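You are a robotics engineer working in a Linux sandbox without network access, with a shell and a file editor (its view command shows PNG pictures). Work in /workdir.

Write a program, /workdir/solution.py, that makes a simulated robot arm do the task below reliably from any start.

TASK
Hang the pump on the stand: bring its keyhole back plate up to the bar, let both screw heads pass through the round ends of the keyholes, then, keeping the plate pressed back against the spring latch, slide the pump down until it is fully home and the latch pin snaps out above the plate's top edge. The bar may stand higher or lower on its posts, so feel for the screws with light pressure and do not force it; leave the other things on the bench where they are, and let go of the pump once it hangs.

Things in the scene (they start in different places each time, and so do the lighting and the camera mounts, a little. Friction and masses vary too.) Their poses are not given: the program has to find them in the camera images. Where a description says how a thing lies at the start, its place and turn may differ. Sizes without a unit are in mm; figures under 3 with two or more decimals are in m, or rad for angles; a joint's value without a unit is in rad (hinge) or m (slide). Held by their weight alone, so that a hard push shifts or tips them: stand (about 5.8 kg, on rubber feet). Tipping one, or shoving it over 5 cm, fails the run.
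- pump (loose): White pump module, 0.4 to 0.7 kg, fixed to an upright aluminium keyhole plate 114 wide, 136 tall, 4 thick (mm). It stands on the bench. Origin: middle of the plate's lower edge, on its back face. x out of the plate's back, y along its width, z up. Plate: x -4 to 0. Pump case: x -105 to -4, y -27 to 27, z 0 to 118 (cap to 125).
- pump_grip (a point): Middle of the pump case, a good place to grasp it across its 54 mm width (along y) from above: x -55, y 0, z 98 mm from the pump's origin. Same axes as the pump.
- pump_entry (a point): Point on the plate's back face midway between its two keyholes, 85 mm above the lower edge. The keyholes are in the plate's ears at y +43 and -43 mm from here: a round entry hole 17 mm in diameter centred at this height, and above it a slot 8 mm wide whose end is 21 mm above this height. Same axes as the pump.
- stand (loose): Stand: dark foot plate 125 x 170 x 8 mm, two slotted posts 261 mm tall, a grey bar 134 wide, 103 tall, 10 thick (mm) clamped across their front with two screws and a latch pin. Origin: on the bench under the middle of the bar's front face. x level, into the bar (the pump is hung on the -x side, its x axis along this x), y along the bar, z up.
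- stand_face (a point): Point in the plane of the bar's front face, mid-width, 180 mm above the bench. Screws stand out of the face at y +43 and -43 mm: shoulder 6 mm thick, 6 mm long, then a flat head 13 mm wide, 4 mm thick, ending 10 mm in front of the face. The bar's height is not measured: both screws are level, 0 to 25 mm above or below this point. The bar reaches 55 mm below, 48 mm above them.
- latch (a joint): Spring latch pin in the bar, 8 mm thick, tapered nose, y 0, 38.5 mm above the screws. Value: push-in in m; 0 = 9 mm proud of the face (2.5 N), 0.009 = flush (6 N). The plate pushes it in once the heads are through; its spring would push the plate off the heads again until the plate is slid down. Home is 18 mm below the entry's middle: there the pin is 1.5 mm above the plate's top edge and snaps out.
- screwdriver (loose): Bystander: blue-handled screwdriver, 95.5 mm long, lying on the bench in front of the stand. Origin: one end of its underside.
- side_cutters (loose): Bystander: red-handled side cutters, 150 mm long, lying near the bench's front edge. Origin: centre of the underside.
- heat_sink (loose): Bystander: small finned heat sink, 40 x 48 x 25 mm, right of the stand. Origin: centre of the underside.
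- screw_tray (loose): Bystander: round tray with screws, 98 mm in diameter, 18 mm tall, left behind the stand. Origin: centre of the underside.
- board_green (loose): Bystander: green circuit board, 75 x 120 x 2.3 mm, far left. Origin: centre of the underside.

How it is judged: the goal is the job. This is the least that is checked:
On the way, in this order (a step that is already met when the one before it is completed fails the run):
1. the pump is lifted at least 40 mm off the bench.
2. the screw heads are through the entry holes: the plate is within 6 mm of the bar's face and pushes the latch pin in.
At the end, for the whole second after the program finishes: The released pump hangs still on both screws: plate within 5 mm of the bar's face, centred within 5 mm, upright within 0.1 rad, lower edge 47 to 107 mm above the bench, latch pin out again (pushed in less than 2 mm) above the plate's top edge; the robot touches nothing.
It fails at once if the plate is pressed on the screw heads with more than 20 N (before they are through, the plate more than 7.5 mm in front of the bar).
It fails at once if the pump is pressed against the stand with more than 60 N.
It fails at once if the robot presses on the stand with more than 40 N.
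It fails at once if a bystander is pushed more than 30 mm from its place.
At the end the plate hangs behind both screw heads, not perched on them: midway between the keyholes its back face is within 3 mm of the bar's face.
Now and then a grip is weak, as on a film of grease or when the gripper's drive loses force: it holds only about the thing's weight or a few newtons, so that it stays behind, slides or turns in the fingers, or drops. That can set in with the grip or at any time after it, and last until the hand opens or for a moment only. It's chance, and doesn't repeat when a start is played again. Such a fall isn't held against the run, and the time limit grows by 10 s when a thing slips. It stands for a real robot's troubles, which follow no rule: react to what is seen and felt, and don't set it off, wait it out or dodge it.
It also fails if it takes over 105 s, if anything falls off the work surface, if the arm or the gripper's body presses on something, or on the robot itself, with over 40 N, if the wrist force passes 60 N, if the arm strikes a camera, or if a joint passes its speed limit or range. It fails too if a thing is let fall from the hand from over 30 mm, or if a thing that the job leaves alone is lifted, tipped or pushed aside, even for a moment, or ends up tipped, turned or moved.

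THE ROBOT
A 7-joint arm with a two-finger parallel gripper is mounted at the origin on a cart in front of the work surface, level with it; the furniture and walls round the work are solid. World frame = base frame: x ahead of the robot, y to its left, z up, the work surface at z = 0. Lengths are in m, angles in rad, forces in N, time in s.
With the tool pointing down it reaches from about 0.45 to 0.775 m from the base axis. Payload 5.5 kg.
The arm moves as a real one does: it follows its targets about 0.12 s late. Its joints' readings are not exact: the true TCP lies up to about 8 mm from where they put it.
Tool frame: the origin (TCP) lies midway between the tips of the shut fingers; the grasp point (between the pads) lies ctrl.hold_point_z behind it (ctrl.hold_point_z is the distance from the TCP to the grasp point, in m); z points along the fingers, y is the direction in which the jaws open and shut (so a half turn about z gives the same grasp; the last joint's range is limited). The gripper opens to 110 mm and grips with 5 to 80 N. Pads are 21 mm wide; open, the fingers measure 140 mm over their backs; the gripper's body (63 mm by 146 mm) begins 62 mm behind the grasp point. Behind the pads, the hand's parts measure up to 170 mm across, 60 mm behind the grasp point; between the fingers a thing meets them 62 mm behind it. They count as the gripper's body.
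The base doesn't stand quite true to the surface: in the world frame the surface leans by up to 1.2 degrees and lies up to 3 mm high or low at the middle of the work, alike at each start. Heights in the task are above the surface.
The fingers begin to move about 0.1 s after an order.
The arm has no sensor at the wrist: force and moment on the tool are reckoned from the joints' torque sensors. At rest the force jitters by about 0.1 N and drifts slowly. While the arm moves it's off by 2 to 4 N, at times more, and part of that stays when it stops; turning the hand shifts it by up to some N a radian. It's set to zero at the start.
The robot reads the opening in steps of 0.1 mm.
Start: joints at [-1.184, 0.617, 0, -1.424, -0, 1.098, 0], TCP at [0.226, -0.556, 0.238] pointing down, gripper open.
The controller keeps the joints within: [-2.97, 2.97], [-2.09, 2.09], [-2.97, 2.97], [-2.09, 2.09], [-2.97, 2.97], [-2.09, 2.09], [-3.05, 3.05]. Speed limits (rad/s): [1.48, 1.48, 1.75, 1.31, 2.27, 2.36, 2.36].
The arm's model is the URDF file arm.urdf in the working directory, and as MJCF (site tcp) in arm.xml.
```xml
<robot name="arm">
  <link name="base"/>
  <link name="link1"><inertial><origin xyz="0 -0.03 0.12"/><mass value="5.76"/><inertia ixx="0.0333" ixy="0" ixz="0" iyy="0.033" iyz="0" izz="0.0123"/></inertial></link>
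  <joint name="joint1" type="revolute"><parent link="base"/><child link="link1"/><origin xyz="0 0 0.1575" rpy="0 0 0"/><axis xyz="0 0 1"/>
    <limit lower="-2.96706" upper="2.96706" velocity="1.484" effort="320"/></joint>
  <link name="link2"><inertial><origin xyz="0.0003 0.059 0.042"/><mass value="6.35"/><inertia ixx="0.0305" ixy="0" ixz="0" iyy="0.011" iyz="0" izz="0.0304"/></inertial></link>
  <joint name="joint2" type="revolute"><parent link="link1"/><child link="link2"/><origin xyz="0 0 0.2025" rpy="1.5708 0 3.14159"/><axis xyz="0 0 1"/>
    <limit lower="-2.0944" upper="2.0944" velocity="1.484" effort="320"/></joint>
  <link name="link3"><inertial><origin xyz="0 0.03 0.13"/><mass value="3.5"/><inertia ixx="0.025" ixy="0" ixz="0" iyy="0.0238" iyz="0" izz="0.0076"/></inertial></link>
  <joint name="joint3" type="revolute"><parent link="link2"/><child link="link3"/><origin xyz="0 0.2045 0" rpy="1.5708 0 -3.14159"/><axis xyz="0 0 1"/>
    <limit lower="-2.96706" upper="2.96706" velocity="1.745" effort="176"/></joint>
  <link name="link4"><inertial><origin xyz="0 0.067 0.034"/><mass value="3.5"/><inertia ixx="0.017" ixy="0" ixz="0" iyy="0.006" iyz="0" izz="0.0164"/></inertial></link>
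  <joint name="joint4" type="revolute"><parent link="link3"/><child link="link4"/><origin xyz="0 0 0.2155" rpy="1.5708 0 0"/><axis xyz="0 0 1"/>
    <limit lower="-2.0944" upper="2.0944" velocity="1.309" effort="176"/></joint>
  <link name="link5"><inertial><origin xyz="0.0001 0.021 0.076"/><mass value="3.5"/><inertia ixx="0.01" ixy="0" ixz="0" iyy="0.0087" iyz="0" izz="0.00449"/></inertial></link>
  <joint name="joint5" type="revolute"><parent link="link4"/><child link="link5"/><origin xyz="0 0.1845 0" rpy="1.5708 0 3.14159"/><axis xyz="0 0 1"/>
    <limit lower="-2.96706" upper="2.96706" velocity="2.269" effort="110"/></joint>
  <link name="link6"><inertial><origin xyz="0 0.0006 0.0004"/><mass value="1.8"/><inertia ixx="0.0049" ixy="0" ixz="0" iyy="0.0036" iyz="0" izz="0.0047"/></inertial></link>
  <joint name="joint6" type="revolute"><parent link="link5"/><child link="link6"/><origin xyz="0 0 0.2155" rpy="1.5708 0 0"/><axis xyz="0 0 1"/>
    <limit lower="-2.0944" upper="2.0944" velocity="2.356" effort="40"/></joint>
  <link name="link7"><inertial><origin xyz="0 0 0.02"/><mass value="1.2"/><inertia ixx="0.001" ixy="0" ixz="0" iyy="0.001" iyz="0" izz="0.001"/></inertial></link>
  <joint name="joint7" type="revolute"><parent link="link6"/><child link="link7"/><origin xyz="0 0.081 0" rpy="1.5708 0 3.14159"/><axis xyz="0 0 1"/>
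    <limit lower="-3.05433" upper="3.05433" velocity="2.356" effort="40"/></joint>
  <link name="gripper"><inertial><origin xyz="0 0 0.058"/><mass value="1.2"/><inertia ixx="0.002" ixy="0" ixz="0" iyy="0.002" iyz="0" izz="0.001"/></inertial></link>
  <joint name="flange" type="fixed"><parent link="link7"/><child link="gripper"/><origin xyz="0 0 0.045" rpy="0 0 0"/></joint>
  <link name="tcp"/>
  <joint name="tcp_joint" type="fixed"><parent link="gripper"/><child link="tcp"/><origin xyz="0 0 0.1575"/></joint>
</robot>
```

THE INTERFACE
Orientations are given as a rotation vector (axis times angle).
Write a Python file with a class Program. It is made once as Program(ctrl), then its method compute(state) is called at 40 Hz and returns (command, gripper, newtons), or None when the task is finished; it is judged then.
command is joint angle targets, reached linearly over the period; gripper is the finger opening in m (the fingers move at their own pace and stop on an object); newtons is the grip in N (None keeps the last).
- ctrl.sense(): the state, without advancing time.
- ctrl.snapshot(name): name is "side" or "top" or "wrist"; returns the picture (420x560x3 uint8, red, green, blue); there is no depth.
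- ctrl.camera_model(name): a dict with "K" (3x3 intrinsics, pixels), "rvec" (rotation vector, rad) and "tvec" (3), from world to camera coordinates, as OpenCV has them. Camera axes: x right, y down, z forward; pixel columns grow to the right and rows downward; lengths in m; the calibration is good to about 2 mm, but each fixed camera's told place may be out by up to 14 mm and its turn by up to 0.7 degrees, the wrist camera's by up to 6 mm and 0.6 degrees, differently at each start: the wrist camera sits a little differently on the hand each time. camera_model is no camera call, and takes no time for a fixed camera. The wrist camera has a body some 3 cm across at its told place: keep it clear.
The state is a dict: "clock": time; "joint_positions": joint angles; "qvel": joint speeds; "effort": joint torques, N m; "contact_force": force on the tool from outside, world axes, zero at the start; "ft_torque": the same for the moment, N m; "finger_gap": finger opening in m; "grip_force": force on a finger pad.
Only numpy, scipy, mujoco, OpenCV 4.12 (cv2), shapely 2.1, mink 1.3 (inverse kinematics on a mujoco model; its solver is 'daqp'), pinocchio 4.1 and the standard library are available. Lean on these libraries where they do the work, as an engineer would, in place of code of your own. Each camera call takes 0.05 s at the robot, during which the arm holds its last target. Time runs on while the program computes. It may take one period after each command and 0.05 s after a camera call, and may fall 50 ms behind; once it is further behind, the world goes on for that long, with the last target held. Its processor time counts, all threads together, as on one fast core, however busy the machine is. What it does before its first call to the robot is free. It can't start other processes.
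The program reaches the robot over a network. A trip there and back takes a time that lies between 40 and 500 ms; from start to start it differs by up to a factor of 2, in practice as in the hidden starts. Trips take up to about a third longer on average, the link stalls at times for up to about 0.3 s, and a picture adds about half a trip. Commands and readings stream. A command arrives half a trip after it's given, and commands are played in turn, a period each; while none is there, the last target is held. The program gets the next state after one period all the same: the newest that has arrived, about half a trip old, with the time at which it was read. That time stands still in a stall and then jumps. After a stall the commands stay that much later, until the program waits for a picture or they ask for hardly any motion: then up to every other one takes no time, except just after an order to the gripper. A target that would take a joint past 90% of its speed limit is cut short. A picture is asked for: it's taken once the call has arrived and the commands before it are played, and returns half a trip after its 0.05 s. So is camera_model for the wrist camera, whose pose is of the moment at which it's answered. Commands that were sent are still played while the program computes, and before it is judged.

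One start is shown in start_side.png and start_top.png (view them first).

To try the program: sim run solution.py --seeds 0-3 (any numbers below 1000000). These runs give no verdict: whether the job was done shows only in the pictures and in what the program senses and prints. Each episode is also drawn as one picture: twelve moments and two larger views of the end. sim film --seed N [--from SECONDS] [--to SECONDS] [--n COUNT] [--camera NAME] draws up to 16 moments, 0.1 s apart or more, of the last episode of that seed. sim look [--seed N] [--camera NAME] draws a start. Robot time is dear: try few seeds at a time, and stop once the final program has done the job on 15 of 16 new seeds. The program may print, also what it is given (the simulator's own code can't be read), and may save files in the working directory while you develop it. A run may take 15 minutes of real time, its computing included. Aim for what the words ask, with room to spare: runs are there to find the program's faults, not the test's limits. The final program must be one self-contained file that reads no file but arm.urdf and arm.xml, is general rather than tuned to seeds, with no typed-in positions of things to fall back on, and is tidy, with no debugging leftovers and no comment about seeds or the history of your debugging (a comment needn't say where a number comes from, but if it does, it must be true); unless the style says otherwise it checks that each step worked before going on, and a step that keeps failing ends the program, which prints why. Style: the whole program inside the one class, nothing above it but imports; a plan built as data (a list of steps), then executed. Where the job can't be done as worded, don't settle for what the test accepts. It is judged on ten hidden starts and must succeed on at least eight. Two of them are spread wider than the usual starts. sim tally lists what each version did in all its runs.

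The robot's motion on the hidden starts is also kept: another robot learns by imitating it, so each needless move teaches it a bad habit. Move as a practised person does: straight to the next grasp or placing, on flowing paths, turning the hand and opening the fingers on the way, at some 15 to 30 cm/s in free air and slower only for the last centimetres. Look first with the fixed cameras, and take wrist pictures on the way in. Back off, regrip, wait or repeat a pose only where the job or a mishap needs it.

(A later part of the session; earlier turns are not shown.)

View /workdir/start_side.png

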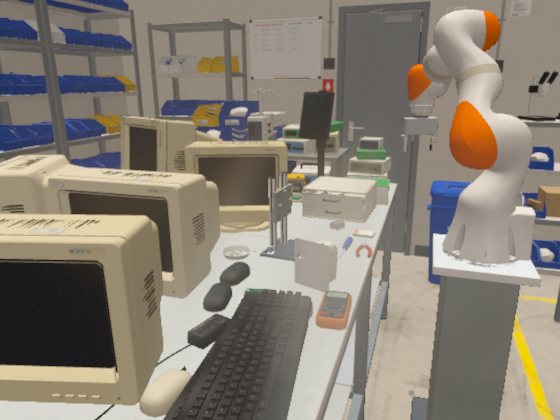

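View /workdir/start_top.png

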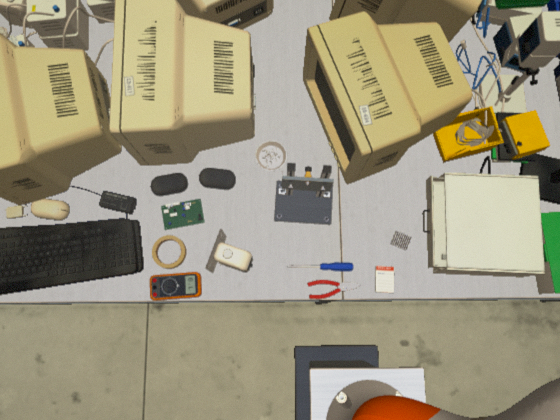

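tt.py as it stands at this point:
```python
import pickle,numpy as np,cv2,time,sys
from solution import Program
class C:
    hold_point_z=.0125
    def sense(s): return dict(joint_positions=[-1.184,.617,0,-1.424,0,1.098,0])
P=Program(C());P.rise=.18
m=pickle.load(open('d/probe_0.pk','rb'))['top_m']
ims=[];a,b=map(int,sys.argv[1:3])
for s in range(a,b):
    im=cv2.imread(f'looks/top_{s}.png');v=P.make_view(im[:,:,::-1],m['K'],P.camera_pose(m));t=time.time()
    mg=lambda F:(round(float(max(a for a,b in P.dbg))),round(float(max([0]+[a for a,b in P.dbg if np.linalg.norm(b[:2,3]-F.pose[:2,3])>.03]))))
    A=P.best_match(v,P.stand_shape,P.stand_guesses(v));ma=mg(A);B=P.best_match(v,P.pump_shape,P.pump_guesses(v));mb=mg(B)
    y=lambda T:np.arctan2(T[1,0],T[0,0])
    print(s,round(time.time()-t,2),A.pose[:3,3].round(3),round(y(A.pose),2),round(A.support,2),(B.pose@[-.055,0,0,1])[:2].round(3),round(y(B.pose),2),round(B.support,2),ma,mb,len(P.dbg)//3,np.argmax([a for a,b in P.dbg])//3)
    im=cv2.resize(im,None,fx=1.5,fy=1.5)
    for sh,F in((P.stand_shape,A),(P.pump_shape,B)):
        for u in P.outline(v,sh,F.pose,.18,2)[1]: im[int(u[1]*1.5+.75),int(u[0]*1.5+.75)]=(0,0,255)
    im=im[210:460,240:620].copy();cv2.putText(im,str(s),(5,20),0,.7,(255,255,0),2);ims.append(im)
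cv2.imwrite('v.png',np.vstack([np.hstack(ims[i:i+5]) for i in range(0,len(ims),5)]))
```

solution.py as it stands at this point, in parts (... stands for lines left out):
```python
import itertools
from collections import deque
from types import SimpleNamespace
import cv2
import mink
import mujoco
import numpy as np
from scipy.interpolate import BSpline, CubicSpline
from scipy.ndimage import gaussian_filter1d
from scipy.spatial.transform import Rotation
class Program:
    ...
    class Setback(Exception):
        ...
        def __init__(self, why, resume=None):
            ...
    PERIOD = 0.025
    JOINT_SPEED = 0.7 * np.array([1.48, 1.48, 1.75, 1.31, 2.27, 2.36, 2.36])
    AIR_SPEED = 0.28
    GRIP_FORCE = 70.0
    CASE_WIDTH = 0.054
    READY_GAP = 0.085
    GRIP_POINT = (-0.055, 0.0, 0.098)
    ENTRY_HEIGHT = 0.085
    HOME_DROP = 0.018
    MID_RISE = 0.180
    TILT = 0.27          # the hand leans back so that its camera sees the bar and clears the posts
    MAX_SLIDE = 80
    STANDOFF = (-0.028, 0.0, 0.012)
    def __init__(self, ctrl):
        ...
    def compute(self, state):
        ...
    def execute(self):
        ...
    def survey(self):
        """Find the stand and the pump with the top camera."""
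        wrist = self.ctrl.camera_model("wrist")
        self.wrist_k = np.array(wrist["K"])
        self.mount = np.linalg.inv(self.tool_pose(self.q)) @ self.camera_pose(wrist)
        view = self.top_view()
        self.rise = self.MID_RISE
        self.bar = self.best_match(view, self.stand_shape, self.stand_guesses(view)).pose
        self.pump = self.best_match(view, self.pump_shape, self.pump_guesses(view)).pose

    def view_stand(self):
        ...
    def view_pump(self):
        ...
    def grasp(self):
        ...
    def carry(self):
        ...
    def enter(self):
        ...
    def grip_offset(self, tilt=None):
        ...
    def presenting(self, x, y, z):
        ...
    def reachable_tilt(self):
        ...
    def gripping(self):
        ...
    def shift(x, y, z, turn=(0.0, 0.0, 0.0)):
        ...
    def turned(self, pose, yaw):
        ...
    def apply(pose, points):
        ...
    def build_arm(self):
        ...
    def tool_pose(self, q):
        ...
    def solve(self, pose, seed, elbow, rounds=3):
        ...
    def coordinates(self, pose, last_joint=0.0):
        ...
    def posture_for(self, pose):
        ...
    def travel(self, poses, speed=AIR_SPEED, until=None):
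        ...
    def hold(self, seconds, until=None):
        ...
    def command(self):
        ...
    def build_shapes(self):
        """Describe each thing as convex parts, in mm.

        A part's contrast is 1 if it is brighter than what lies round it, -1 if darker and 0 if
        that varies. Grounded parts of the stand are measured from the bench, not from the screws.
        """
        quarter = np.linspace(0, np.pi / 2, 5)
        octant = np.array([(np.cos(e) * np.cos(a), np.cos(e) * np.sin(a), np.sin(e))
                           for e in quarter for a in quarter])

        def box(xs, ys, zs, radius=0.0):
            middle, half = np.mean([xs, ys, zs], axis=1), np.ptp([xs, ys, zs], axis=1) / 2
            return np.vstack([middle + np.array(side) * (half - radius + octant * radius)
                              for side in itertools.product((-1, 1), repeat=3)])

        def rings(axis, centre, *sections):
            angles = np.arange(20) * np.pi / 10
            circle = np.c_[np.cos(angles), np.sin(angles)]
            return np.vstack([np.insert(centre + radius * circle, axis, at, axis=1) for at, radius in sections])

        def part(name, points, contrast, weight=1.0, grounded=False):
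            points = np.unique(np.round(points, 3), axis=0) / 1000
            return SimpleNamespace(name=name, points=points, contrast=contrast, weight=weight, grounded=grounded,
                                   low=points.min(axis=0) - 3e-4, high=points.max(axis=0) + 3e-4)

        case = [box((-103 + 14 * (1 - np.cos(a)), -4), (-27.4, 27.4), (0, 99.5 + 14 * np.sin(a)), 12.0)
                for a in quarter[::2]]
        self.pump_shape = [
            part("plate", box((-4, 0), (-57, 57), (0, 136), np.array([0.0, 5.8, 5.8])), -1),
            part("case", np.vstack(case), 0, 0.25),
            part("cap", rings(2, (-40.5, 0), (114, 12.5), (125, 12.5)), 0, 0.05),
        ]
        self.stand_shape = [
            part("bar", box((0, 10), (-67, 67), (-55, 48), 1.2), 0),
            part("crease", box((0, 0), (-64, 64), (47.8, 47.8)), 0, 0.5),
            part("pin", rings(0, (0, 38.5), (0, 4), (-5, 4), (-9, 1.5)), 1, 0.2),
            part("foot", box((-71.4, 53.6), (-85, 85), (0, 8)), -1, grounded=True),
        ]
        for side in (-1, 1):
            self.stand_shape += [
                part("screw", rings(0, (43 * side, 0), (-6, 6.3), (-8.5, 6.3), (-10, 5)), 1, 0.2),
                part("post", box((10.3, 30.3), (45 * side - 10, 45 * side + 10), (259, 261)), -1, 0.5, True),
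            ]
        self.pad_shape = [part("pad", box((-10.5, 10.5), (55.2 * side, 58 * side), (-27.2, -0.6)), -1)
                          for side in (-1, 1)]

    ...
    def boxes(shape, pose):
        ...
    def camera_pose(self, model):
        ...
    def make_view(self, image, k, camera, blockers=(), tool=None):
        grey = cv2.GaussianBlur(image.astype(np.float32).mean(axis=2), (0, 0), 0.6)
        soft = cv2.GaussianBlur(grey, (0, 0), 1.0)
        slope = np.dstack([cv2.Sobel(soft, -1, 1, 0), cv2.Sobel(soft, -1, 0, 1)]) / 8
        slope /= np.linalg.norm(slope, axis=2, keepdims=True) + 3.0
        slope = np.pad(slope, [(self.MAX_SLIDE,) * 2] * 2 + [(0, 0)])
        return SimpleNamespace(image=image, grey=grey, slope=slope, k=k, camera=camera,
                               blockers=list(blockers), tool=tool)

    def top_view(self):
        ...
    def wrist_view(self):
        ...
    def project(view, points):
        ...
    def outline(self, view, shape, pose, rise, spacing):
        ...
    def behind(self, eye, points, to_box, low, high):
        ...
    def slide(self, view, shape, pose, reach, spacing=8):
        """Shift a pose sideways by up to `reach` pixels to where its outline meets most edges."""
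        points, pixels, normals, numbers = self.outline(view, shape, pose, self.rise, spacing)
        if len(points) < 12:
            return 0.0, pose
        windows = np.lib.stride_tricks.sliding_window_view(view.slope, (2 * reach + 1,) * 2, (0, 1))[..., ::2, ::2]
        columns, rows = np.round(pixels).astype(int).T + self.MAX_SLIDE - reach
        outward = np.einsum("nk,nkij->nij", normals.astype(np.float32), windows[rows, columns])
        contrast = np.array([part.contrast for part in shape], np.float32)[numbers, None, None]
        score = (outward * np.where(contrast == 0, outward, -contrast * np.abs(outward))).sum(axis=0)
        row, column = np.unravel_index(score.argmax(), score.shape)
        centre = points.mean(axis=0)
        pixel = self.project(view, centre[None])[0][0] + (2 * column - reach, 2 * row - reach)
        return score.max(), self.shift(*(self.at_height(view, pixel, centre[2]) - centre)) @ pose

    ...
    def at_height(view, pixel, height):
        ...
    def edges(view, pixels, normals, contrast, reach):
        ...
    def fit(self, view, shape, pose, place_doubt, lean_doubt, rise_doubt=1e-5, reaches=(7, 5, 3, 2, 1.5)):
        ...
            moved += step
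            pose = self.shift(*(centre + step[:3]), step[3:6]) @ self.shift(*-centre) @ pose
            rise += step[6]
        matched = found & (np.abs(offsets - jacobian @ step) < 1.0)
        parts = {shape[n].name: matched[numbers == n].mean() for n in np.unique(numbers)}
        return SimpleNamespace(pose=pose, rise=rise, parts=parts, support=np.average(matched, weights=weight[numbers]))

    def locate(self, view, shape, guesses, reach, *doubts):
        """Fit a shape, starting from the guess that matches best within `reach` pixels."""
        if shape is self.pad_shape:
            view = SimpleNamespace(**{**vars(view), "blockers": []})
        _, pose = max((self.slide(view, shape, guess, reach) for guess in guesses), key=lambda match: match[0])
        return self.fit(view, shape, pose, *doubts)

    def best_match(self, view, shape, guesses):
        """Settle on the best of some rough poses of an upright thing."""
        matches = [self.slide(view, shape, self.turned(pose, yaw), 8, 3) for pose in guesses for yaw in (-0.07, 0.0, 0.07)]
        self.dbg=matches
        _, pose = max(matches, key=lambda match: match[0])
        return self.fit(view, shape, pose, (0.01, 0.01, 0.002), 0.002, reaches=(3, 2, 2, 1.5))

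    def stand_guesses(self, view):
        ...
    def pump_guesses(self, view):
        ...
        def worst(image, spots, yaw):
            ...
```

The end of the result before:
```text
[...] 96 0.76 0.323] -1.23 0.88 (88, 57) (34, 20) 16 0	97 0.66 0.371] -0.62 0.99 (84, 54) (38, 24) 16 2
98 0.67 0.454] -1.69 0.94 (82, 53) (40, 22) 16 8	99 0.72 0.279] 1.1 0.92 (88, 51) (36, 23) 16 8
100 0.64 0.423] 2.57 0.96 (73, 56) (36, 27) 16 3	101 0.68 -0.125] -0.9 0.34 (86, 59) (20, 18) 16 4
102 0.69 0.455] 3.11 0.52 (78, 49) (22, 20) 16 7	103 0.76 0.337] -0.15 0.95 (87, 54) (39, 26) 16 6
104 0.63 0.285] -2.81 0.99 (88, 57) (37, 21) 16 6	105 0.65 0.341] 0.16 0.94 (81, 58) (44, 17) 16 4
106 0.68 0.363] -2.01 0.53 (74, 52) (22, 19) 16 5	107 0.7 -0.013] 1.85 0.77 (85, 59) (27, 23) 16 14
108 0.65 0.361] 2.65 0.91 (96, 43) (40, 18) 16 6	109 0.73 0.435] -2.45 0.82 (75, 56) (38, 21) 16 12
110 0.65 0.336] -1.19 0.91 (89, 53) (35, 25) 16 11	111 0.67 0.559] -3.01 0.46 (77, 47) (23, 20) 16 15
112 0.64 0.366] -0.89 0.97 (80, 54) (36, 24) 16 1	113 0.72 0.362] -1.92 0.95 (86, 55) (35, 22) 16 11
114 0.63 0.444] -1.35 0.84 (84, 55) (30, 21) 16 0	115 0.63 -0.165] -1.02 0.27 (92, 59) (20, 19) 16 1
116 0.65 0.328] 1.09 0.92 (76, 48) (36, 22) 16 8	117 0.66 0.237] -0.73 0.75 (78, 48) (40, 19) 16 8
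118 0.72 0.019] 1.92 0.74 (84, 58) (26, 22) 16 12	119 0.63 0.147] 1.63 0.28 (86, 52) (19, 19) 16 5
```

```bash
cd /workdir; export OMP_NUM_THREADS=1 OPENBLAS_NUM_THREADS=1; python - <<'E'
s=open('solution.py').read()
i=s.index("    def best_match(")
s=s[:i]+'''    def scan(self, view, shape, yaws, height):
        """Search the arm's whole reach in the top picture for an upright thing."""
        matches = [self.slide(view, shape, self.shift(0.6 * np.cos(bearing), 0.6 * np.sin(bearing), height, (0, 0, yaw)), 56, 6)
                   for bearing in np.linspace(-0.9, 0.9, 7) for yaw in yaws]
        matches.sort(key=lambda match: -match[0])
        matches = [self.slide(view, shape, self.turned(pose, yaw), 8, 3)
                   for _, pose in matches[:16] for yaw in (-0.07, 0.0, 0.07)]
        self.dbg=matches
        _, pose = max(matches, key=lambda match: match[0])
        return self.fit(view, shape, pose, (0.01, 0.01, 0.002), 0.002, reaches=(3, 2, 2, 1.5))
'''
s=s.replace("self.best_match(view, self.stand_shape, self.stand_guesses(view))","self.scan(view, self.stand_shape, np.linspace(-0.7, 0.7, 8), self.rise)").replace("self.best_match(view, self.pump_shape, self.pump_guesses(view))","self.scan(view, self.pump_shape, np.arange(30) * np.pi / 15, 0.0)")
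a=s.index("        windows = np.lib");b=s.index("        row, column = np.unravel")
s=s[:a]+'''
        def around(layer, spots):
            windows = np.lib.stride_tricks.sliding_window_view(layer, (2 * reach + 1,) * 2, (0, 1))[..., ::2, ::2]
            columns, rows = np.round(spots).astype(int).T + self.MAX_SLIDE - reach
            return windows[rows.clip(0, len(windows) - 1), columns.clip(0, windows.shape[1] - 1)]

        outward = np.einsum("nk,nkij->nij", normals.astype(np.float32), around(view.slope, pixels))
        contrast = np.array([part.contrast for part in shape], np.float32)[numbers, None, None]
        score = (outward * np.where(contrast == 0, outward, -contrast * np.abs(outward))).sum(axis=0)
        if shape is self.pump_shape:
            score *= around(view.light, self.project(view, self.apply(pose, self.white_spots))[0]).min(axis=0)
'''+s[b:]
s=s.replace('''        slope = np.pad(slope, [(self.MAX_SLIDE,) * 2] * 2 + [(0, 0)])
''','''        slope = np.pad(slope, [(self.MAX_SLIDE,) * 2] * 2 + [(0, 0)])
        light = np.pad(np.clip(3 * soft / np.percentile(soft, 80) - 1.6, 0.1, 1.0), self.MAX_SLIDE, mode="edge")
''').replace("slope=slope,","slope=slope, light=light,")
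s=s.replace('''        self.stand_shape = [''','''        self.white_spots = np.array([(x, y, 0.115) for x in (-0.02, -0.04, -0.065, -0.08) for y in (-0.008, 0.008)])
        self.stand_shape = [''',1)
open('solution.py','w').write(s)
s=open('tt.py').read()
s=s.replace("P.best_match(v,P.stand_shape,P.stand_guesses(v))","P.scan(v,P.stand_shape,np.linspace(-.7,.7,8),.18)").replace("P.best_match(v,P.pump_shape,P.pump_guesses(v))","P.scan(v,P.pump_shape,np.arange(30)*np.pi/15,0)").replace("len(P.dbg)//3,","").replace("'v.png'","f'v{a}.png'")
open('tt.py','w').write(s)
E
for a in 0 30 60 90; do python tt.py $a $((a+30)) > tt$a.log & done; wait; cat tt{0,30,60,90}.log | awk '{print $1,$2,$(NF-6),$(NF-5),$(NF-4),$(NF-3),$(NF-2),$(NF-1),$NF}' | paste - - - 
```

```text
0 1.82 -0.52 0.9 (86, 51) (38, 29) 0	1 1.32 -2.23 1.0 (87, 59) (36, 26) 1	2 1.63 -1.36 0.88 (91, 60) (37, 29) 0
3 1.46 -2.85 1.0 (84, 58) (44, 29) 0	4 1.55 -0.12 0.97 (81, 58) (37, 30) 1	5 2.02 -1.89 0.91 (82, 60) (42, 30) 0
6 2.0 0.96 0.96 (68, 53) (36, 27) 0	7 1.6 -2.37 0.91 (83, 57) (39, 28) 0	8 1.42 -0.19 0.92 (89, 56) (40, 30) 2
9 1.36 -0.06 0.93 (82, 61) (42, 31) 0	10 1.35 -0.17 0.97 (75, 53) (35, 26) 0	11 1.34 -2.29 0.99 (91, 59) (42, 29) 1
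12 1.42 3.07 1.0 (85, 56) (38, 28) 5	13 1.33 -0.03 0.81 (85, 57) (42, 27) 0	14 1.35 1.67 0.9 (79, 50) (33, 30) 0
15 1.3 2.57 0.95 (87, 59) (42, 30) 1	16 1.34 -2.14 1.0 (93, 60) (41, 30) 1	17 1.28 -1.85 0.96 (86, 58) (33, 27) 2
18 1.3 0.75 0.98 (90, 57) (40, 29) 0	19 1.44 -0.1 0.96 (92, 54) (35, 31) 0	20 1.26 0.19 0.93 (81, 50) (37, 27) 0
21 1.24 0.05 0.98 (91, 59) (38, 31) 3	22 1.28 0.78 0.94 (90, 55) (40, 25) 0	23 1.28 -2.12 0.95 (90, 55) (37, 28) 0
24 1.53 -1.76 0.89 (76, 61) (34, 28) 1	25 1.28 -0.05 0.92 (84, 55) (37, 26) 1	26 1.36 -0.2 0.84 (84, 53) (41, 28) 0
27 1.34 1.51 0.85 (90, 57) (34, 29) 1	28 1.35 1.72 0.92 (84, 61) (36, 29) 4	29 1.32 0.31 0.97 (89, 54) (35, 29) 0
30 1.29 1.28 0.94 (91, 61) (34, 30) 1	31 1.3 0.49 0.93 (82, 66) (38, 31) 12	32 1.38 1.02 0.94 (88, 54) (43, 27) 0
33 1.57 -1.98 0.93 (86, 49) (39, 25) 1	34 1.31 1.63 0.8 (83, 57) (31, 27) 0	35 1.57 -1.39 0.69 (71, 53) (36, 30) 4
36 1.96 -2.1 0.72 (78, 55) (40, 29) 0	37 1.66 -1.57 0.91 (93, 61) (35, 29) 8	38 1.53 -0.99 0.97 (87, 51) (38, 27) 0
39 1.34 1.61 0.79 (73, 56) (38, 27) 4	40 1.32 -0.94 0.95 (87, 47) (38, 29) 4	41 1.29 -0.41 0.96 (79, 54) (39, 28) 0
42 1.43 -1.81 0.9 (81, 57) (40, 29) 1	43 1.33 1.33 0.95 (85, 57) (35, 29) 2	44 1.31 -0.05 0.98 (88, 54) (39, 29) 0
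45 1.38 0.44 0.96 (84, 56) (37, 28) 8	46 1.38 3.13 1.0 (83, 59) (41, 30) 0	47 1.39 -1.01 0.93 (91, 55) (38, 30) 1
48 1.31 -2.22 0.9 (85, 59) (39, 29) 0	49 1.3 2.63 0.99 (82, 53) (39, 29) 4	50 1.29 0.36 0.96 (90, 53) (42, 27) 0
51 1.28 -0.8 0.92 (82, 55) (37, 26) 1	52 1.3 1.44 0.96 (89, 51) (38, 26) 1	53 1.31 0.31 0.96 (87, 50) (40, 27) 0
54 1.28 2.57 0.95 (80, 54) (38, 29) 0	55 1.29 -1.58 0.91 (86, 62) (38, 31) 2	56 1.29 -0.51 0.79 (85, 56) (37, 26) 0
57 1.29 1.2 0.81 (80, 51) (39, 28) 1	58 1.27 -0.1 0.88 (85, 51) (39, 25) 1	59 1.29 -2.41 0.91 (87, 53) (37, 29) 4
60 1.93 2.19 0.82 (88, 57) (36, 29) 1	61 1.36 0.35 0.98 (79, 55) (37, 30) 3	62 1.45 2.5 0.94 (86, 58) (42, 27) 1
63 1.6 2.87 1.0 (90, 57) (37, 28) 6	64 1.54 -2.31 0.99 (92, 54) (45, 26) 0	65 1.91 1.47 0.92 (95, 57) (32, 27) 2
66 1.93 -1.45 0.97 (74, 56) (31, 26) 1	67 1.56 -2.65 0.92 (73, 54) (37, 28) 8	68 1.59 2.96 0.53 (85, 55) (30, 27) 10
69 1.34 1.91 1.0 (79, 57) (35, 29) 1	70 1.33 -1.38 0.81 (76, 48) (28, 25) 8	71 1.54 -1.43 0.91 (81, 50) (33, 27) 0
72 1.41 -0.63 0.96 (85, 53) (42, 26) 1	73 1.39 1.58 0.93 (80, 61) (35, 29) 0	74 1.37 0.87 0.77 (83, 52) (34, 30) 2
75 1.31 0.52 0.97 (83, 62) (40, 30) 3	76 1.33 -1.94 0.9 (76, 52) (38, 26) 0	77 1.26 0.72 0.96 (82, 57) (34, 27) 3
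78 1.29 -1.14 0.96 (87, 56) (34, 28) 0	79 1.31 -0.35 0.92 (73, 48) (36, 28) 4	80 1.3 -2.17 0.67 (84, 52) (39, 30) 0
81 1.35 1.95 0.93 (83, 54) (34, 26) 0	82 1.35 -1.95 0.92 (88, 55) (39, 29) 1	83 1.27 1.95 0.79 (88, 59) (38, 28) 1
84 1.3 -1.97 0.91 (93, 54) (37, 31) 0	85 1.37 1.51 0.92 (82, 60) (36, 29) 0	86 1.28 -0.64 0.9 (81, 52) (34, 24) 1
87 1.45 1.43 0.89 (93, 55) (33, 24) 0	88 1.3 -2.65 1.0 (82, 54) (39, 31) 2	89 1.32 0.9 0.96 (90, 52) (36, 28) 0
90 1.46 -1.9 0.98 (83, 47) (29, 24) 2	91 1.28 -2.08 0.94 (89, 55) (40, 28) 1	92 1.52 2.25 0.97 (83, 57) (37, 28) 0
93 1.35 -2.32 0.89 (74, 57) (34, 29) 0	94 1.46 1.79 0.7 (80, 49) (29, 26) 0	95 1.36 2.0 0.97 (88, 58) (35, 27) 5
96 1.6 -1.23 0.9 (88, 57) (34, 28) 4	97 1.39 -0.62 0.99 (84, 54) (40, 26) 0	98 1.32 -1.67 0.94 (82, 53) (41, 29) 1
99 1.31 1.1 0.92 (88, 59) (38, 29) 1	100 1.47 2.57 0.96 (73, 56) (37, 28) 1	101 1.31 -0.3 0.94 (88, 60) (42, 30) 4
102 1.37 -0.32 0.75 (78, 54) (42, 27) 0	103 1.89 -0.15 0.97 (87, 54) (41, 31) 0	104 1.33 -2.81 0.99 (88, 57) (39, 27) 0
105 1.82 0.16 0.94 (81, 59) (41, 28) 0	106 1.36 1.12 0.78 (74, 52) (32, 25) 2	107 1.32 1.92 0.97 (85, 59) (33, 30) 0
108 1.3 2.65 0.92 (96, 56) (42, 30) 3	109 1.29 -2.46 0.72 (75, 56) (38, 30) 2	110 1.3 -1.19 0.91 (89, 53) (37, 26) 0
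111 1.27 0.6 0.92 (77, 47) (32, 27) 0	112 1.29 -0.88 0.96 (80, 54) (36, 27) 2	113 1.29 -1.92 0.88 (86, 55) (36, 25) 2
114 1.28 1.78 0.92 (84, 55) (37, 29) 3	115 1.32 -0.49 0.79 (92, 59) (31, 31) 0	116 1.32 1.09 0.91 (77, 53) (37, 28) 1
117 1.27 -0.73 0.75 (78, 48) (40, 28) 0	118 1.28 0.06 0.97 (84, 58) (36, 28) 0	119 1.26 2.04 0.97 (86, 58) (42, 30) 0
```

```bash
cd /workdir; export OMP_NUM_THREADS=1 OPENBLAS_NUM_THREADS=1; cat > t2.py <<'E'
import pickle,numpy as np,cv2,time,sys
from solution import Program
class C:
    hold_point_z=.0125
    def sense(s): return dict(joint_positions=[-1.184,.617,0,-1.424,0,1.098,0])
P=Program(C());P.rise=.18
m=pickle.load(open('d/probe_0.pk','rb'))['top_m'];ims=[]
for s in (68,70,94,115,14,107):
    im=cv2.imread(f'looks/top_{s}.png');v=P.make_view(im[:,:,::-1],m['K'],P.camera_pose(m));t=time.time()
    B=P.scan(v,P.pump_shape,np.arange(30)*np.pi/15,0)
    r=max([x for x in P.dbg if np.linalg.norm(x[1][:2,3]-B.pose[:2,3])>.03],key=lambda x:x[0])[1]
    im=cv2.resize(im,None,fx=3,fy=3,interpolation=cv2.INTER_CUBIC)
    for T,c in((B.pose,(0,0,255)),(r,(255,0,0))):
        print(s,T[:2,3].round(2),P.fit(v,P.pump_shape,T,.01,.002,reaches=(3,2,2,1.5)).parts)
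        for u in P.outline(v,P.pump_shape,T,.18,2)[1]: cv2.circle(im,(int(u[0]*3+1.5),int(u[1]*3+1.5)),1,c,-1)
    ims.append(im[450:950,400:1350])
cv2.imwrite('v.png',np.vstack([np.hstack(ims[i:i+2]) for i in range(0,len(ims),2)]))
E
python t2.py
```

View /workdir/v.png

```text
68 [ 0.38 -0.23] {'plate': np.float64(0.575), 'case': np.float64(0.1935483870967742), 'cap': np.float64(0.0)}
68 [0.47 0.23] {'plate': np.float64(1.0), 'case': np.float64(0.6333333333333333), 'cap': np.float64(1.0)}
70 [0.51 0.36] {'plate': np.float64(0.78125), 'case': np.float64(0.8387096774193549), 'cap': np.float64(0.8)}
70 [ 0.46 -0.43] {'plate': np.float64(0.18421052631578946), 'case': np.float64(0.6888888888888889), 'cap': np.float64(0.09090909090909091)}
94 [0.57 0.38] {'plate': np.float64(0.84), 'case': np.float64(0.71875), 'cap': np.float64(1.0)}
94 [ 0.43 -0.26] {'plate': np.float64(0.5609756097560976), 'case': np.float64(0.3), 'cap': np.float64(0.0)}
115 [0.54 0.4 ] {'plate': np.float64(0.76), 'case': np.float64(0.8787878787878788), 'cap': np.float64(0.9)}
115 [ 0.38 -0.25] {'plate': np.float64(0.5853658536585366), 'case': np.float64(0.2903225806451613), 'cap': np.float64(0.0)}
14 [0.56 0.37] {'plate': np.float64(0.88), 'case': np.float64(0.967741935483871), 'cap': np.float64(0.9)}
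14 [ 0.36 -0.45] {'plate': np.float64(0.16), 'case': np.float64(0.6739130434782609), 'cap': np.float64(0.0)}
107 [0.47 0.38] {'plate': np.float64(1.0), 'case': np.float64(0.8709677419354839), 'cap': np.float64(0.7)}
107 [ 0.38 -0.25] {'plate': np.float64(0.5609756097560976), 'case': np.float64(0.3548387096774194), 'cap': np.float64(0.0)}
```

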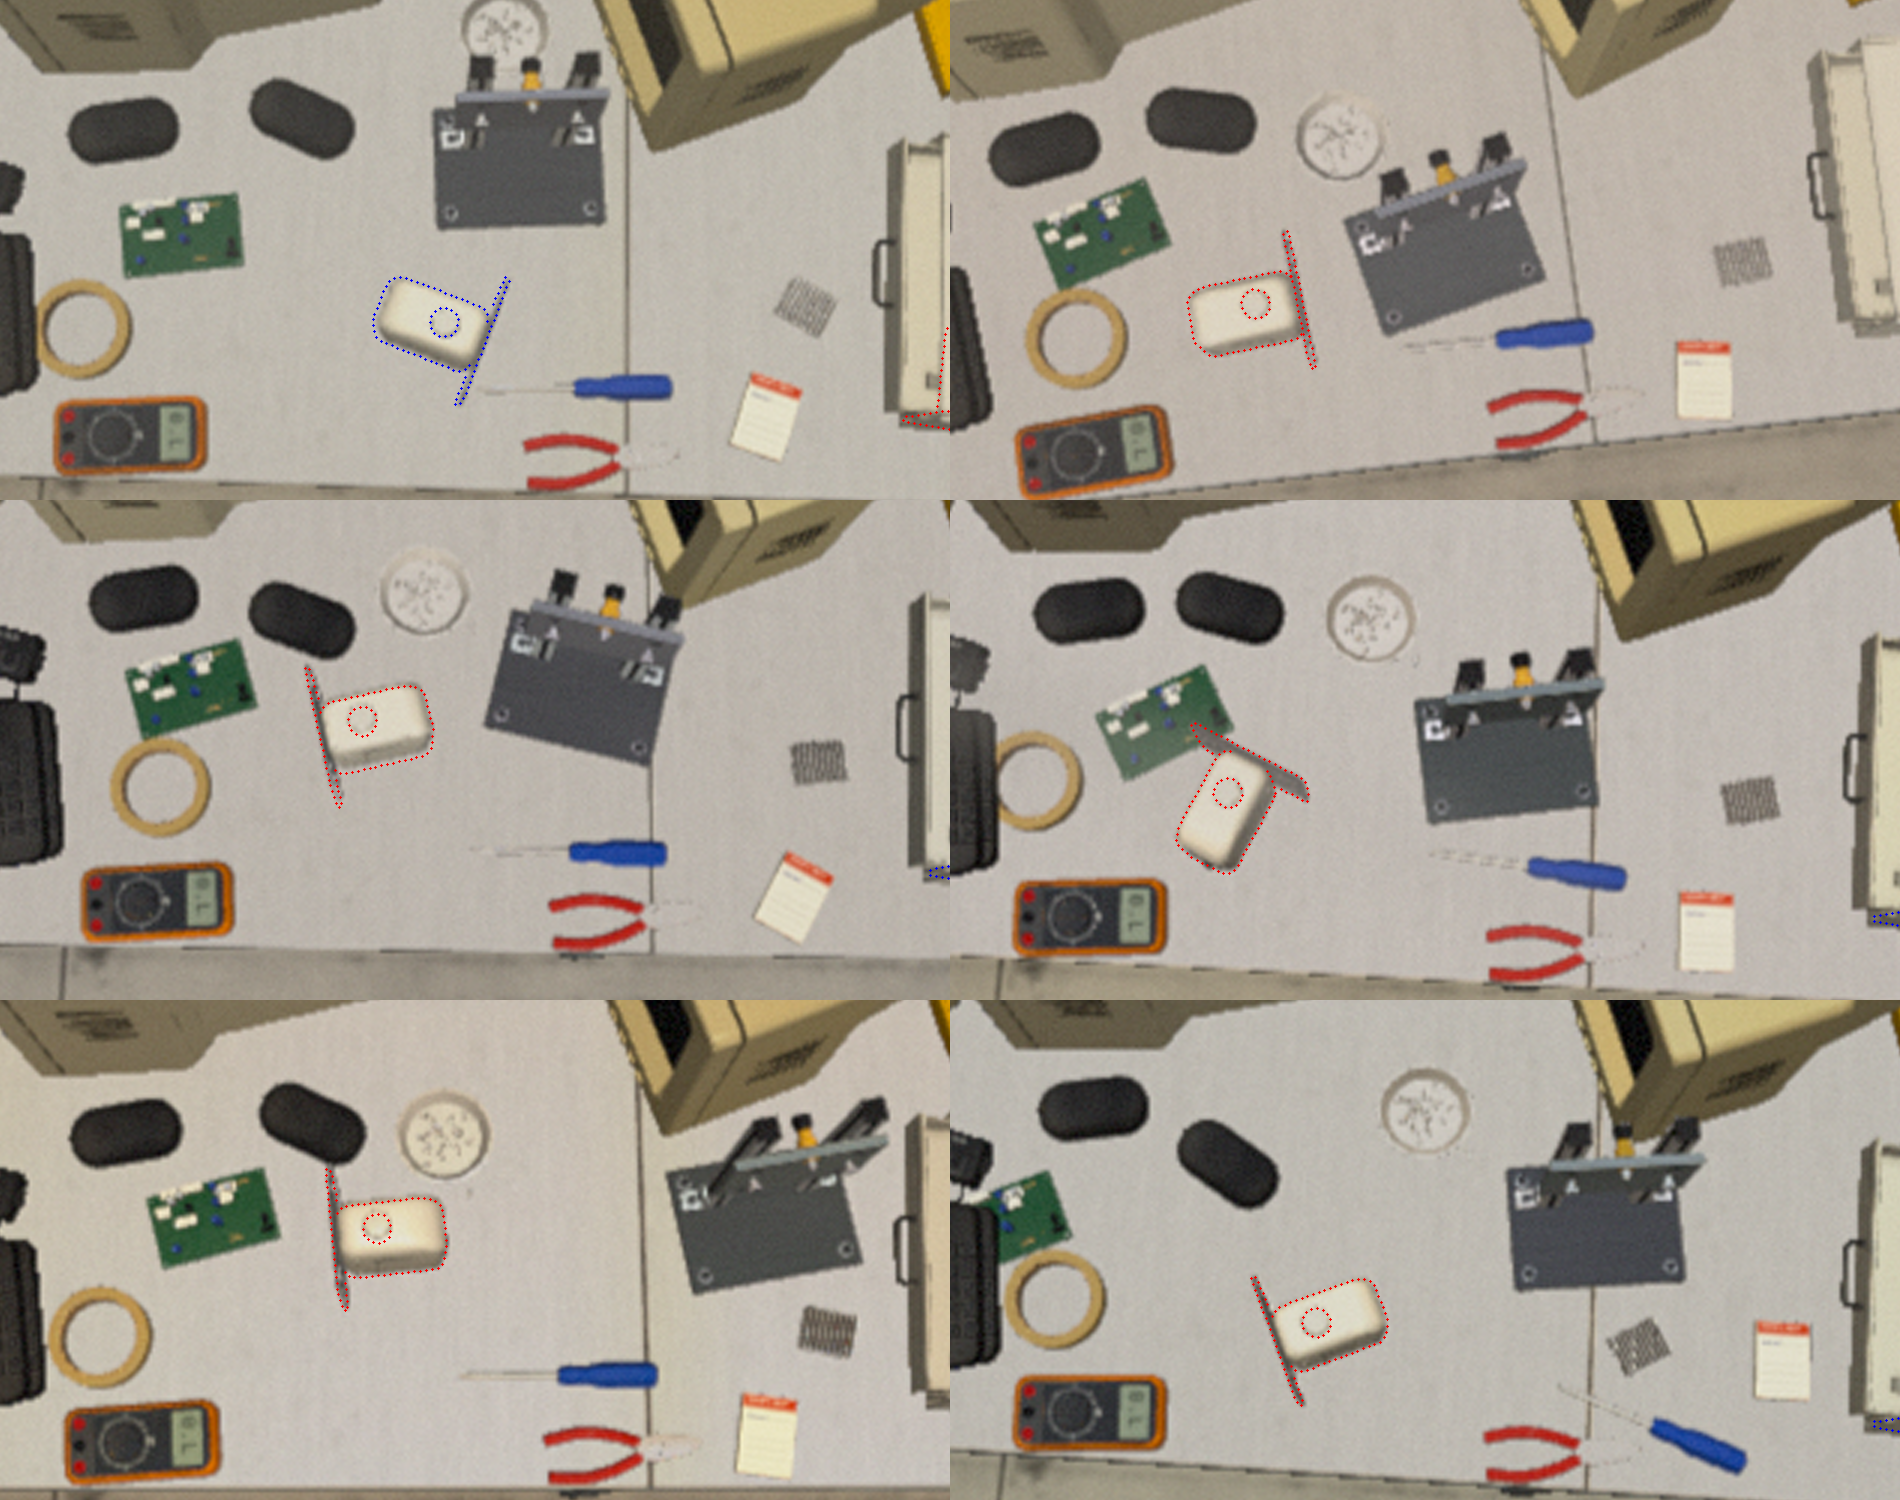

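```bash
cd /workdir; export OMP_NUM_THREADS=1 OPENBLAS_NUM_THREADS=1; python - <<'E'
s=open('solution.py').read()
i=s.index("    def scan(")
s=s[:i]+'''    def scan(self, view, shape, yaws, height):
        """Search the arm's whole reach in the top picture for an upright thing."""
        places = [self.shift(0.6 * np.cos(bearing), 0.6 * np.sin(bearing), height)
                  for bearing in np.linspace(-0.9, 0.9, 7)]
        matches = [self.slide(view, shape, self.turned(place, yaw), 56, 6) for place in places for yaw in yaws]
        rivals = []
        for _, pose in sorted(matches, key=lambda match: -match[0]):
            if sum(np.linalg.norm(pose[:2, 3] - other[:2, 3]) < 0.06 for other in rivals) < 2:
                rivals.append(pose)
            if len(rivals) == 10:
                break
        fits = [self.locate(view, shape, [self.turned(pose, yaw) for yaw in (-0.08, 0.0, 0.08)], 8,
                            (0.01, 0.01, 0.002), 0.002, reaches=(3, 2, 1.5), spacing=3) for pose in rivals]
        self.dbg=fits
        return max(fits, key=lambda found: sum(found.parts.values()))
'''
s=s.replace("reach, *doubts):","reach, *doubts, spacing=8, **options):").replace("self.slide(view, shape, guess, reach) for","self.slide(view, shape, guess, reach, spacing) for").replace("self.fit(view, shape, pose, *doubts)","self.fit(view, shape, pose, *doubts, **options)")
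open('solution.py','w').write(s)
s=open('tt.py').read()
a=s.index("mg=lambda");b=s.index("\n",a)
s=s[:a]+"sc=lambda F:round(float(sum(F.parts.values())),1);mg=lambda F:(sc(F),max([0]+[sc(b) for b in P.dbg if np.linalg.norm(b.pose[:2,3]-F.pose[:2,3])>.03]))"+s[b:]
s=s.replace("np.argmax([a for a,b in P.dbg])//3","np.argmax([sc(b) for b in P.dbg])")
open('tt.py','w').write(s)
E
for a in 0 30 60 90; do python tt.py $a $((a+30)) > tt$a.log & done; wait; cat tt{0,30,60,90}.log | awk '{print $1,$2,$(NF-4),$(NF-3),$(NF-2),$(NF-1),$NF}' | paste - - - -
cat > devtail.py <<'E'

import pickle, os, time, traceback
Base=Program
class Program(Base):
    def __init__(s,ctrl):
        s.log=[];s.views=[];s.fits=[];s.stage=''
        super().__init__(ctrl)
        def wrap(n,f):
            def g():
                s.stage=n;print(f'[{s.state["clock"]:.2f}] {n}')
                r=f()
                if r is not None: yield from r
            return g
        s.plan=[(p[0],wrap(p[0],p[1]))+tuple(p[2:]) for p in s.plan]
    def make_view(s,*a,**k):
        v=super().make_view(*a,**k);s.views.append(dict(image=v.image,k=v.k,camera=v.camera,tool=v.tool,blockers=list(v.blockers),stage=s.stage,t=s.state['clock'],gap=s.state['finger_gap']));v.n=len(s.views)-1;return v
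    def fit(s,view,shape,pose,*a,**k):
        f=super().fit(view,shape,pose,*a,**k)
        if view.tool is not None:
            nm=shape[0].name;s.fits.append((view.n,nm,f.pose,f.rise,view.camera))
            T=f.pose
            if nm=='pad' : T=np.linalg.inv(view.tool)@T
            elif nm=='plate' and s.state['finger_gap']<.06: T=np.linalg.inv(view.tool@np.linalg.inv(s.grip_offset()))@T
            print('  ',view.n,nm,(T[:3,3]*1e3).round(1),(Rotation.from_matrix(T[:3,:3]).as_euler('ZYX')*1e3).round(0),round(f.rise*1e3,1),round(f.support,2),' '.join(f'{k}{v:.2f}' for k,v in f.parts.items()))
        return f
    def compute(s,st):
        try: r=super().compute(st)
        except Exception: print(traceback.format_exc());r=None
        e=np.full(3,np.nan);c=e;F=np.array(st['contact_force'])
        if hasattr(s,'held') and s.held is not None:
            g=lambda q:(np.linalg.inv(s.bar)@s.tool_pose(q)@s.held@[0,0,.085,1])[:3]
            e=g(st['joint_positions']);c=g(s.q);F=F@s.bar[:3,:3]
        s.log.append((s.stage,np.r_[st['clock'],c,e,F,st['ft_torque'],st['finger_gap'],st['grip_force'],s.q,s.tool_pose(s.q)[:3,3]]))
        if r is None:
            n=len([f for f in os.listdir('d') if f.startswith('run')]);name=f'd/run{n:03d}_{os.getpid()}.pk';print('end',round(st['clock'],1),'tilt',getattr(s,'tilt',0),name)
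            pickle.dump(dict(log=s.log,views=s.views,fits=s.fits),open(name,'wb'))
        return r
E
cat > exp1.py <<'E'
    def enter(s):
        yield from Base.enter(s)
        yield from s.hold(.8);f0=np.mean(s.forces,0)
        F=lambda:(np.mean(s.forces,0)-f0)@s.bar[:3,:3]
        x=-.014
        while x<.003 and F()[0]>-11:
            x+=.002*.025;s.q=s.solve(s.presenting(x,0,0),s.q,s.q[2]);yield s.command()
        yield from s.hold(.8)
        print('x',x,F())
        def pic():
            v=yield from s.wrist_view()
            f=s.locate(v,s.pump_shape,[v.tool@s.held],8,.002,.01);v.blockers+=s.boxes(s.pump_shape,f.pose)
            g=s.locate(v,s.stand_shape,[s.bar],8,.002,.005,.001);T=np.linalg.inv(g.pose)@f.pose@s.shift(0,0,.085);print('rel',(T[:3,3]*1e3).round(2),Rotation.from_matrix(T[:3,:3]).as_rotvec().round(4))
        yield from pic()
        if x<-.005: return
        x-=.0008;z=0;f1=F()[2]
        while z>-.021 and F()[2]-f1<11:
            z-=(.008 if z>-.013 else .002)*.025;s.q=s.solve(s.presenting(x,0,z),s.q,s.q[2]);yield s.command()
        yield from s.hold(.6);print('z',z,F())
        yield from pic()
        s.gap=.085;yield from s.hold(1.2)
        T=s.tool_pose(s.q);yield from s.travel([T@s.shift(0,0,-.06)],speed=.15)
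        v=yield from s.wrist_view()
E
cat solution.py devtail.py exp1.py > dev.py; sim run dev.py --seeds 0
```

```text
0 1.32 (3.8, 2.5) (2.7, 1.6) 0	1 1.29 (3.1, 2.8) (2.8, 1.6) 1	2 1.29 (4.0, 2.9) (2.0, 1.6) 0	3 1.28 (2.9, 2.6) (2.8, 1.3) 0
4 1.36 (2.6, 2.6) (2.6, 1.4) 1	5 1.38 (4.2, 2.6) (2.7, 1.6) 0	6 1.33 (3.2, 3.0) (2.7, 1.1) 1	7 1.34 (4.3, 2.6) (2.6, 1.0) 0
8 1.34 (3.2, 2.8) (2.5, 1.4) 0	9 1.38 (3.9, 2.2) (2.7, 1.5) 0	10 1.36 (3.2, 2.6) (2.9, 1.6) 1	11 1.32 (3.8, 2.4) (2.9, 1.4) 1
12 1.27 (5.1, 2.4) (2.8, 1.3) 0	13 1.34 (3.3, 2.5) (2.1, 1.3) 0	14 1.32 (2.7, 2.6) (2.8, 1.5) 0	15 1.29 (3.5, 2.3) (2.6, 1.3) 0
16 1.29 (4.1, 2.4) (3.0, 1.5) 0	17 1.28 (4.8, 3.1) (2.6, 1.0) 2	18 1.28 (4.0, 3.1) (2.9, 1.4) 0	19 1.27 (4.2, 3.4) (2.7, 1.9) 0
20 1.3 (4.1, 2.5) (2.6, 1.7) 0	21 1.29 (4.1, 2.4) (2.8, 1.7) 0	22 1.29 (4.2, 2.1) (2.6, 1.1) 0	23 1.28 (4.3, 2.6) (2.5, 1.2) 0
24 1.28 (2.5, 2.3) (2.5, 1.5) 0	25 1.26 (4.9, 2.6) (2.4, 1.2) 1	26 1.27 (4.1, 2.3) (2.2, 1.2) 0	27 1.29 (5.0, 2.6) (2.8, 1.3) 0
28 1.29 (3.5, 2.6) (2.7, 1.7) 3	29 1.3 (4.3, 2.4) (2.8, 1.5) 0	30 1.31 (4.8, 2.5) (2.6, 1.5) 0	31 1.31 (3.7, 2.6) (2.5, 1.1) 8
32 1.29 (4.2, 2.5) (2.4, 1.4) 0	33 1.28 (4.2, 2.5) (2.7, 1.2) 0	34 1.36 (4.6, 2.3) (1.9, 1.1) 0	35 1.42 (3.2, 2.7) (1.7, 1.4) 2
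36 1.44 (3.3, 2.2) (2.6, 1.5) 1	37 1.33 (3.7, 2.6) (2.5, 1.0) 0	38 1.33 (3.8, 2.5) (2.6, 1.4) 0	39 1.48 (3.3, 2.6) (2.4, 1.2) 0
40 1.34 (3.3, 2.4) (2.4, 1.5) 0	41 1.37 (2.7, 2.4) (2.7, 1.6) 0	42 1.32 (4.5, 3.0) (2.6, 1.5) 0	43 1.44 (3.6, 2.4) (2.5, 1.1) 0
44 1.3 (4.2, 2.5) (2.8, 1.3) 0	45 1.3 (4.4, 2.7) (2.6, 1.6) 0	46 1.29 (3.0, 2.6) (3.0, 1.3) 0	47 1.28 (3.7, 2.3) (2.6, 1.2) 1
48 1.29 (4.2, 2.7) (2.3, 0.9) 0	49 1.3 (3.4, 3.0) (3.0, 1.4) 0	50 1.28 (4.4, 2.3) (2.7, 1.7) 0	51 1.31 (3.3, 2.6) (2.7, 1.0) 0
52 1.26 (4.2, 2.7) (2.9, 1.6) 0	53 1.31 (3.6, 2.5) (2.8, 1.2) 0	54 1.28 (4.4, 2.6) (2.5, 1.5) 0	55 1.26 (3.6, 2.7) (2.5, 1.2) 2
56 1.3 (3.7, 2.6) (2.5, 1.6) 0	57 1.27 (3.2, 2.2) (2.6, 1.7) 0	58 1.27 (4.5, 2.4) (2.6, 1.4) 0	59 1.29 (3.6, 2.7) (2.5, 1.4) 0
60 1.32 (4.1, 2.5) (2.4, 1.5) 0	61 1.3 (2.9, 2.8) (2.7, 1.2) 0	62 1.31 (4.5, 2.4) (2.6, 1.4) 0	63 1.33 (4.7, 2.4) (3.0, 1.5) 0
64 1.4 (4.0, 2.7) (2.8, 1.4) 1	65 1.35 (4.5, 3.5) (2.9, 1.7) 0	66 1.34 (2.4, 2.3) (2.7, 1.1) 0	67 1.38 (3.1, 2.0) (2.7, 1.5) 0
68 1.35 (5.0, 2.3) (2.2, 1.7) 1	69 1.39 (4.1, 2.5) (2.7, 1.3) 0	70 1.81 (4.6, 3.0) (2.5, 1.1) 1	71 1.37 (4.4, 2.4) (2.7, 1.2) 0
72 1.42 (4.8, 2.8) (2.8, 1.6) 0	73 1.45 (4.2, 2.6) (2.7, 1.2) 1	74 1.33 (3.8, 2.5) (2.4, 1.5) 0	75 1.28 (3.4, 2.6) (2.9, 1.4) 2
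76 1.29 (2.6, 2.1) (2.3, 1.3) 0	77 1.3 (4.5, 2.6) (2.6, 1.2) 0	78 1.3 (4.4, 2.3) (2.9, 1.6) 0	79 1.3 (2.8, 2.8) (2.7, 1.3) 0
80 1.3 (4.2, 2.6) (2.7, 1.4) 1	81 1.31 (4.4, 2.8) (2.6, 1.4) 0	82 1.26 (4.9, 2.5) (2.5, 1.3) 0	83 1.3 (4.5, 2.6) (2.5, 1.2) 0
84 1.28 (4.3, 2.3) (2.5, 1.6) 0	85 1.29 (4.1, 2.6) (2.4, 1.3) 0	86 1.3 (4.6, 2.7) (2.5, 1.5) 1	87 1.29 (5.3, 2.3) (2.3, 1.2) 0
88 1.29 (3.4, 2.5) (2.9, 1.4) 0	89 1.31 (4.1, 2.7) (2.7, 1.0) 0	90 1.3 (4.6, 2.6) (2.4, 0.9) 0	91 1.27 (4.2, 2.6) (2.6, 1.3) 0
92 1.29 (3.1, 2.6) (2.7, 1.4) 0	93 1.34 (3.2, 2.4) (2.7, 1.4) 1	94 2.12 (3.8, 2.6) (2.0, 1.6) 0	95 1.34 (4.9, 2.7) (2.7, 1.1) 0
96 1.33 (4.2, 2.2) (2.5, 1.5) 0	97 1.35 (3.5, 2.3) (2.8, 1.3) 0	98 1.82 (3.8, 2.6) (2.5, 1.3) 0	99 1.42 (4.3, 2.6) (2.4, 1.5) 0
100 1.35 (4.4, 2.6) (2.8, 1.1) 0	101 1.32 (4.9, 2.6) (2.7, 1.0) 0	102 1.35 (3.5, 3.2) (2.4, 1.6) 0	103 1.41 (3.8, 2.6) (2.7, 1.5) 1
104 1.3 (3.7, 3.6) (2.9, 1.4) 1	105 1.28 (3.9, 2.7) (2.6, 1.5) 0	106 1.3 (5.1, 3.1) (2.7, 1.4) 0	107 1.29 (3.9, 2.4) (2.9, 1.4) 1
108 1.29 (4.2, 3.3) (2.6, 1.3) 0	109 1.34 (4.1, 3.1) (2.5, 1.2) 2	110 1.3 (4.2, 2.3) (2.4, 1.6) 0	111 1.3 (4.1, 2.4) (2.7, 1.5) 0
112 1.28 (3.0, 2.3) (2.7, 1.4) 0	113 1.29 (4.2, 2.2) (2.7, 1.2) 0	114 1.27 (4.5, 2.6) (2.4, 1.5) 0	115 1.27 (4.3, 2.3) (2.5, 1.4) 0
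116 1.29 (3.9, 2.6) (2.6, 1.5) 1	117 1.28 (3.6, 2.2) (2.4, 1.4) 0	118 1.29 (3.8, 2.4) (2.7, 1.4) 0	119 1.29 (3.4, 2.5) (2.8, 1.5) 0
seed 0: ran (32.06 s, 1.02 s of it while the program computed)
  peaks (forces smoothed over 0.04 s; joint_speed as a share of its limit): {'wrist_N': 26.09, 'joint_speed': 0.51}
  printed:
    [0.00] survey
    [0.00] view stand
       1 pad [ 3.5 -2.8  0.6] [-5.  0. -5.] 180.0 1.0 pad1.00
       1 bar [578.4 126.6 196. ] [-254.    9.  -21.] 197.4 0.91 bar0.86 crease0.97 pin0.75 foot0.98 screw0.36 post0.89
    [5.11] view pump
       2 plate [545.8 350.8  -4. ] [-533.   -4.  -24.] 197.4 0.98 plate1.00 case0.91 cap0.91
    [7.52] grasp
       3 plate [ 0.3 -0.3  0.9] [-0. -0. -1.] 197.4 0.97 plate1.00 case0.76 cap0.47
    [9.68] carry
       4 plate [ 0.  -0.3  0.9] [-0.  2. -1.] 197.4 0.73 plate0.72 case0.77 cap0.47
       4 bar [578.9 126.5 196.9] [-256.    9.  -23.] 197.3 0.85 bar0.81 crease0.97 pin0.38 foot0.92 screw0.35 post0.97
    [12.22] enter
    x 0.0014499999999999422 [-12.39598982   0.7627693    1.86934999]
       5 plate [-0.1 -0.2  2.4] [-2.  4. -4.] 197.3 0.82 plate0.87 case0.40 cap0.42
       5 bar [579.8 126.7 197.4] [-256.   10.  -24.] 196.9 0.75 bar0.65 crease1.00 pin0.00 foot1.00 screw0.46 post0.84
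    rel [-0.37 -0.14  0.37] [-0.0045  0.004  -0.001 ]
    z -0.017000000000000032 [-19.20262146  -2.93778252  21.85920651]
       6 plate [-0.3  0.3  3.1] [-4.  6. -1.] 197.3 0.33 plate0.32 case0.40 cap0.36
       6 bar [579.6 126.7 196.9] [-254.    8.  -24.] 196.6 0.79 bar0.66 crease0.97 pin0.08 foot1.00 screw0.48 post0.73
    rel [ -0.84   0.33 -14.88] [-0.0012  0.0064 -0.0045]
    end 30.1 tilt 0.27 d/run000_3080.pk
seed 0 drawn, picture: /workdir/pics/film_4_0.png
1 run
```

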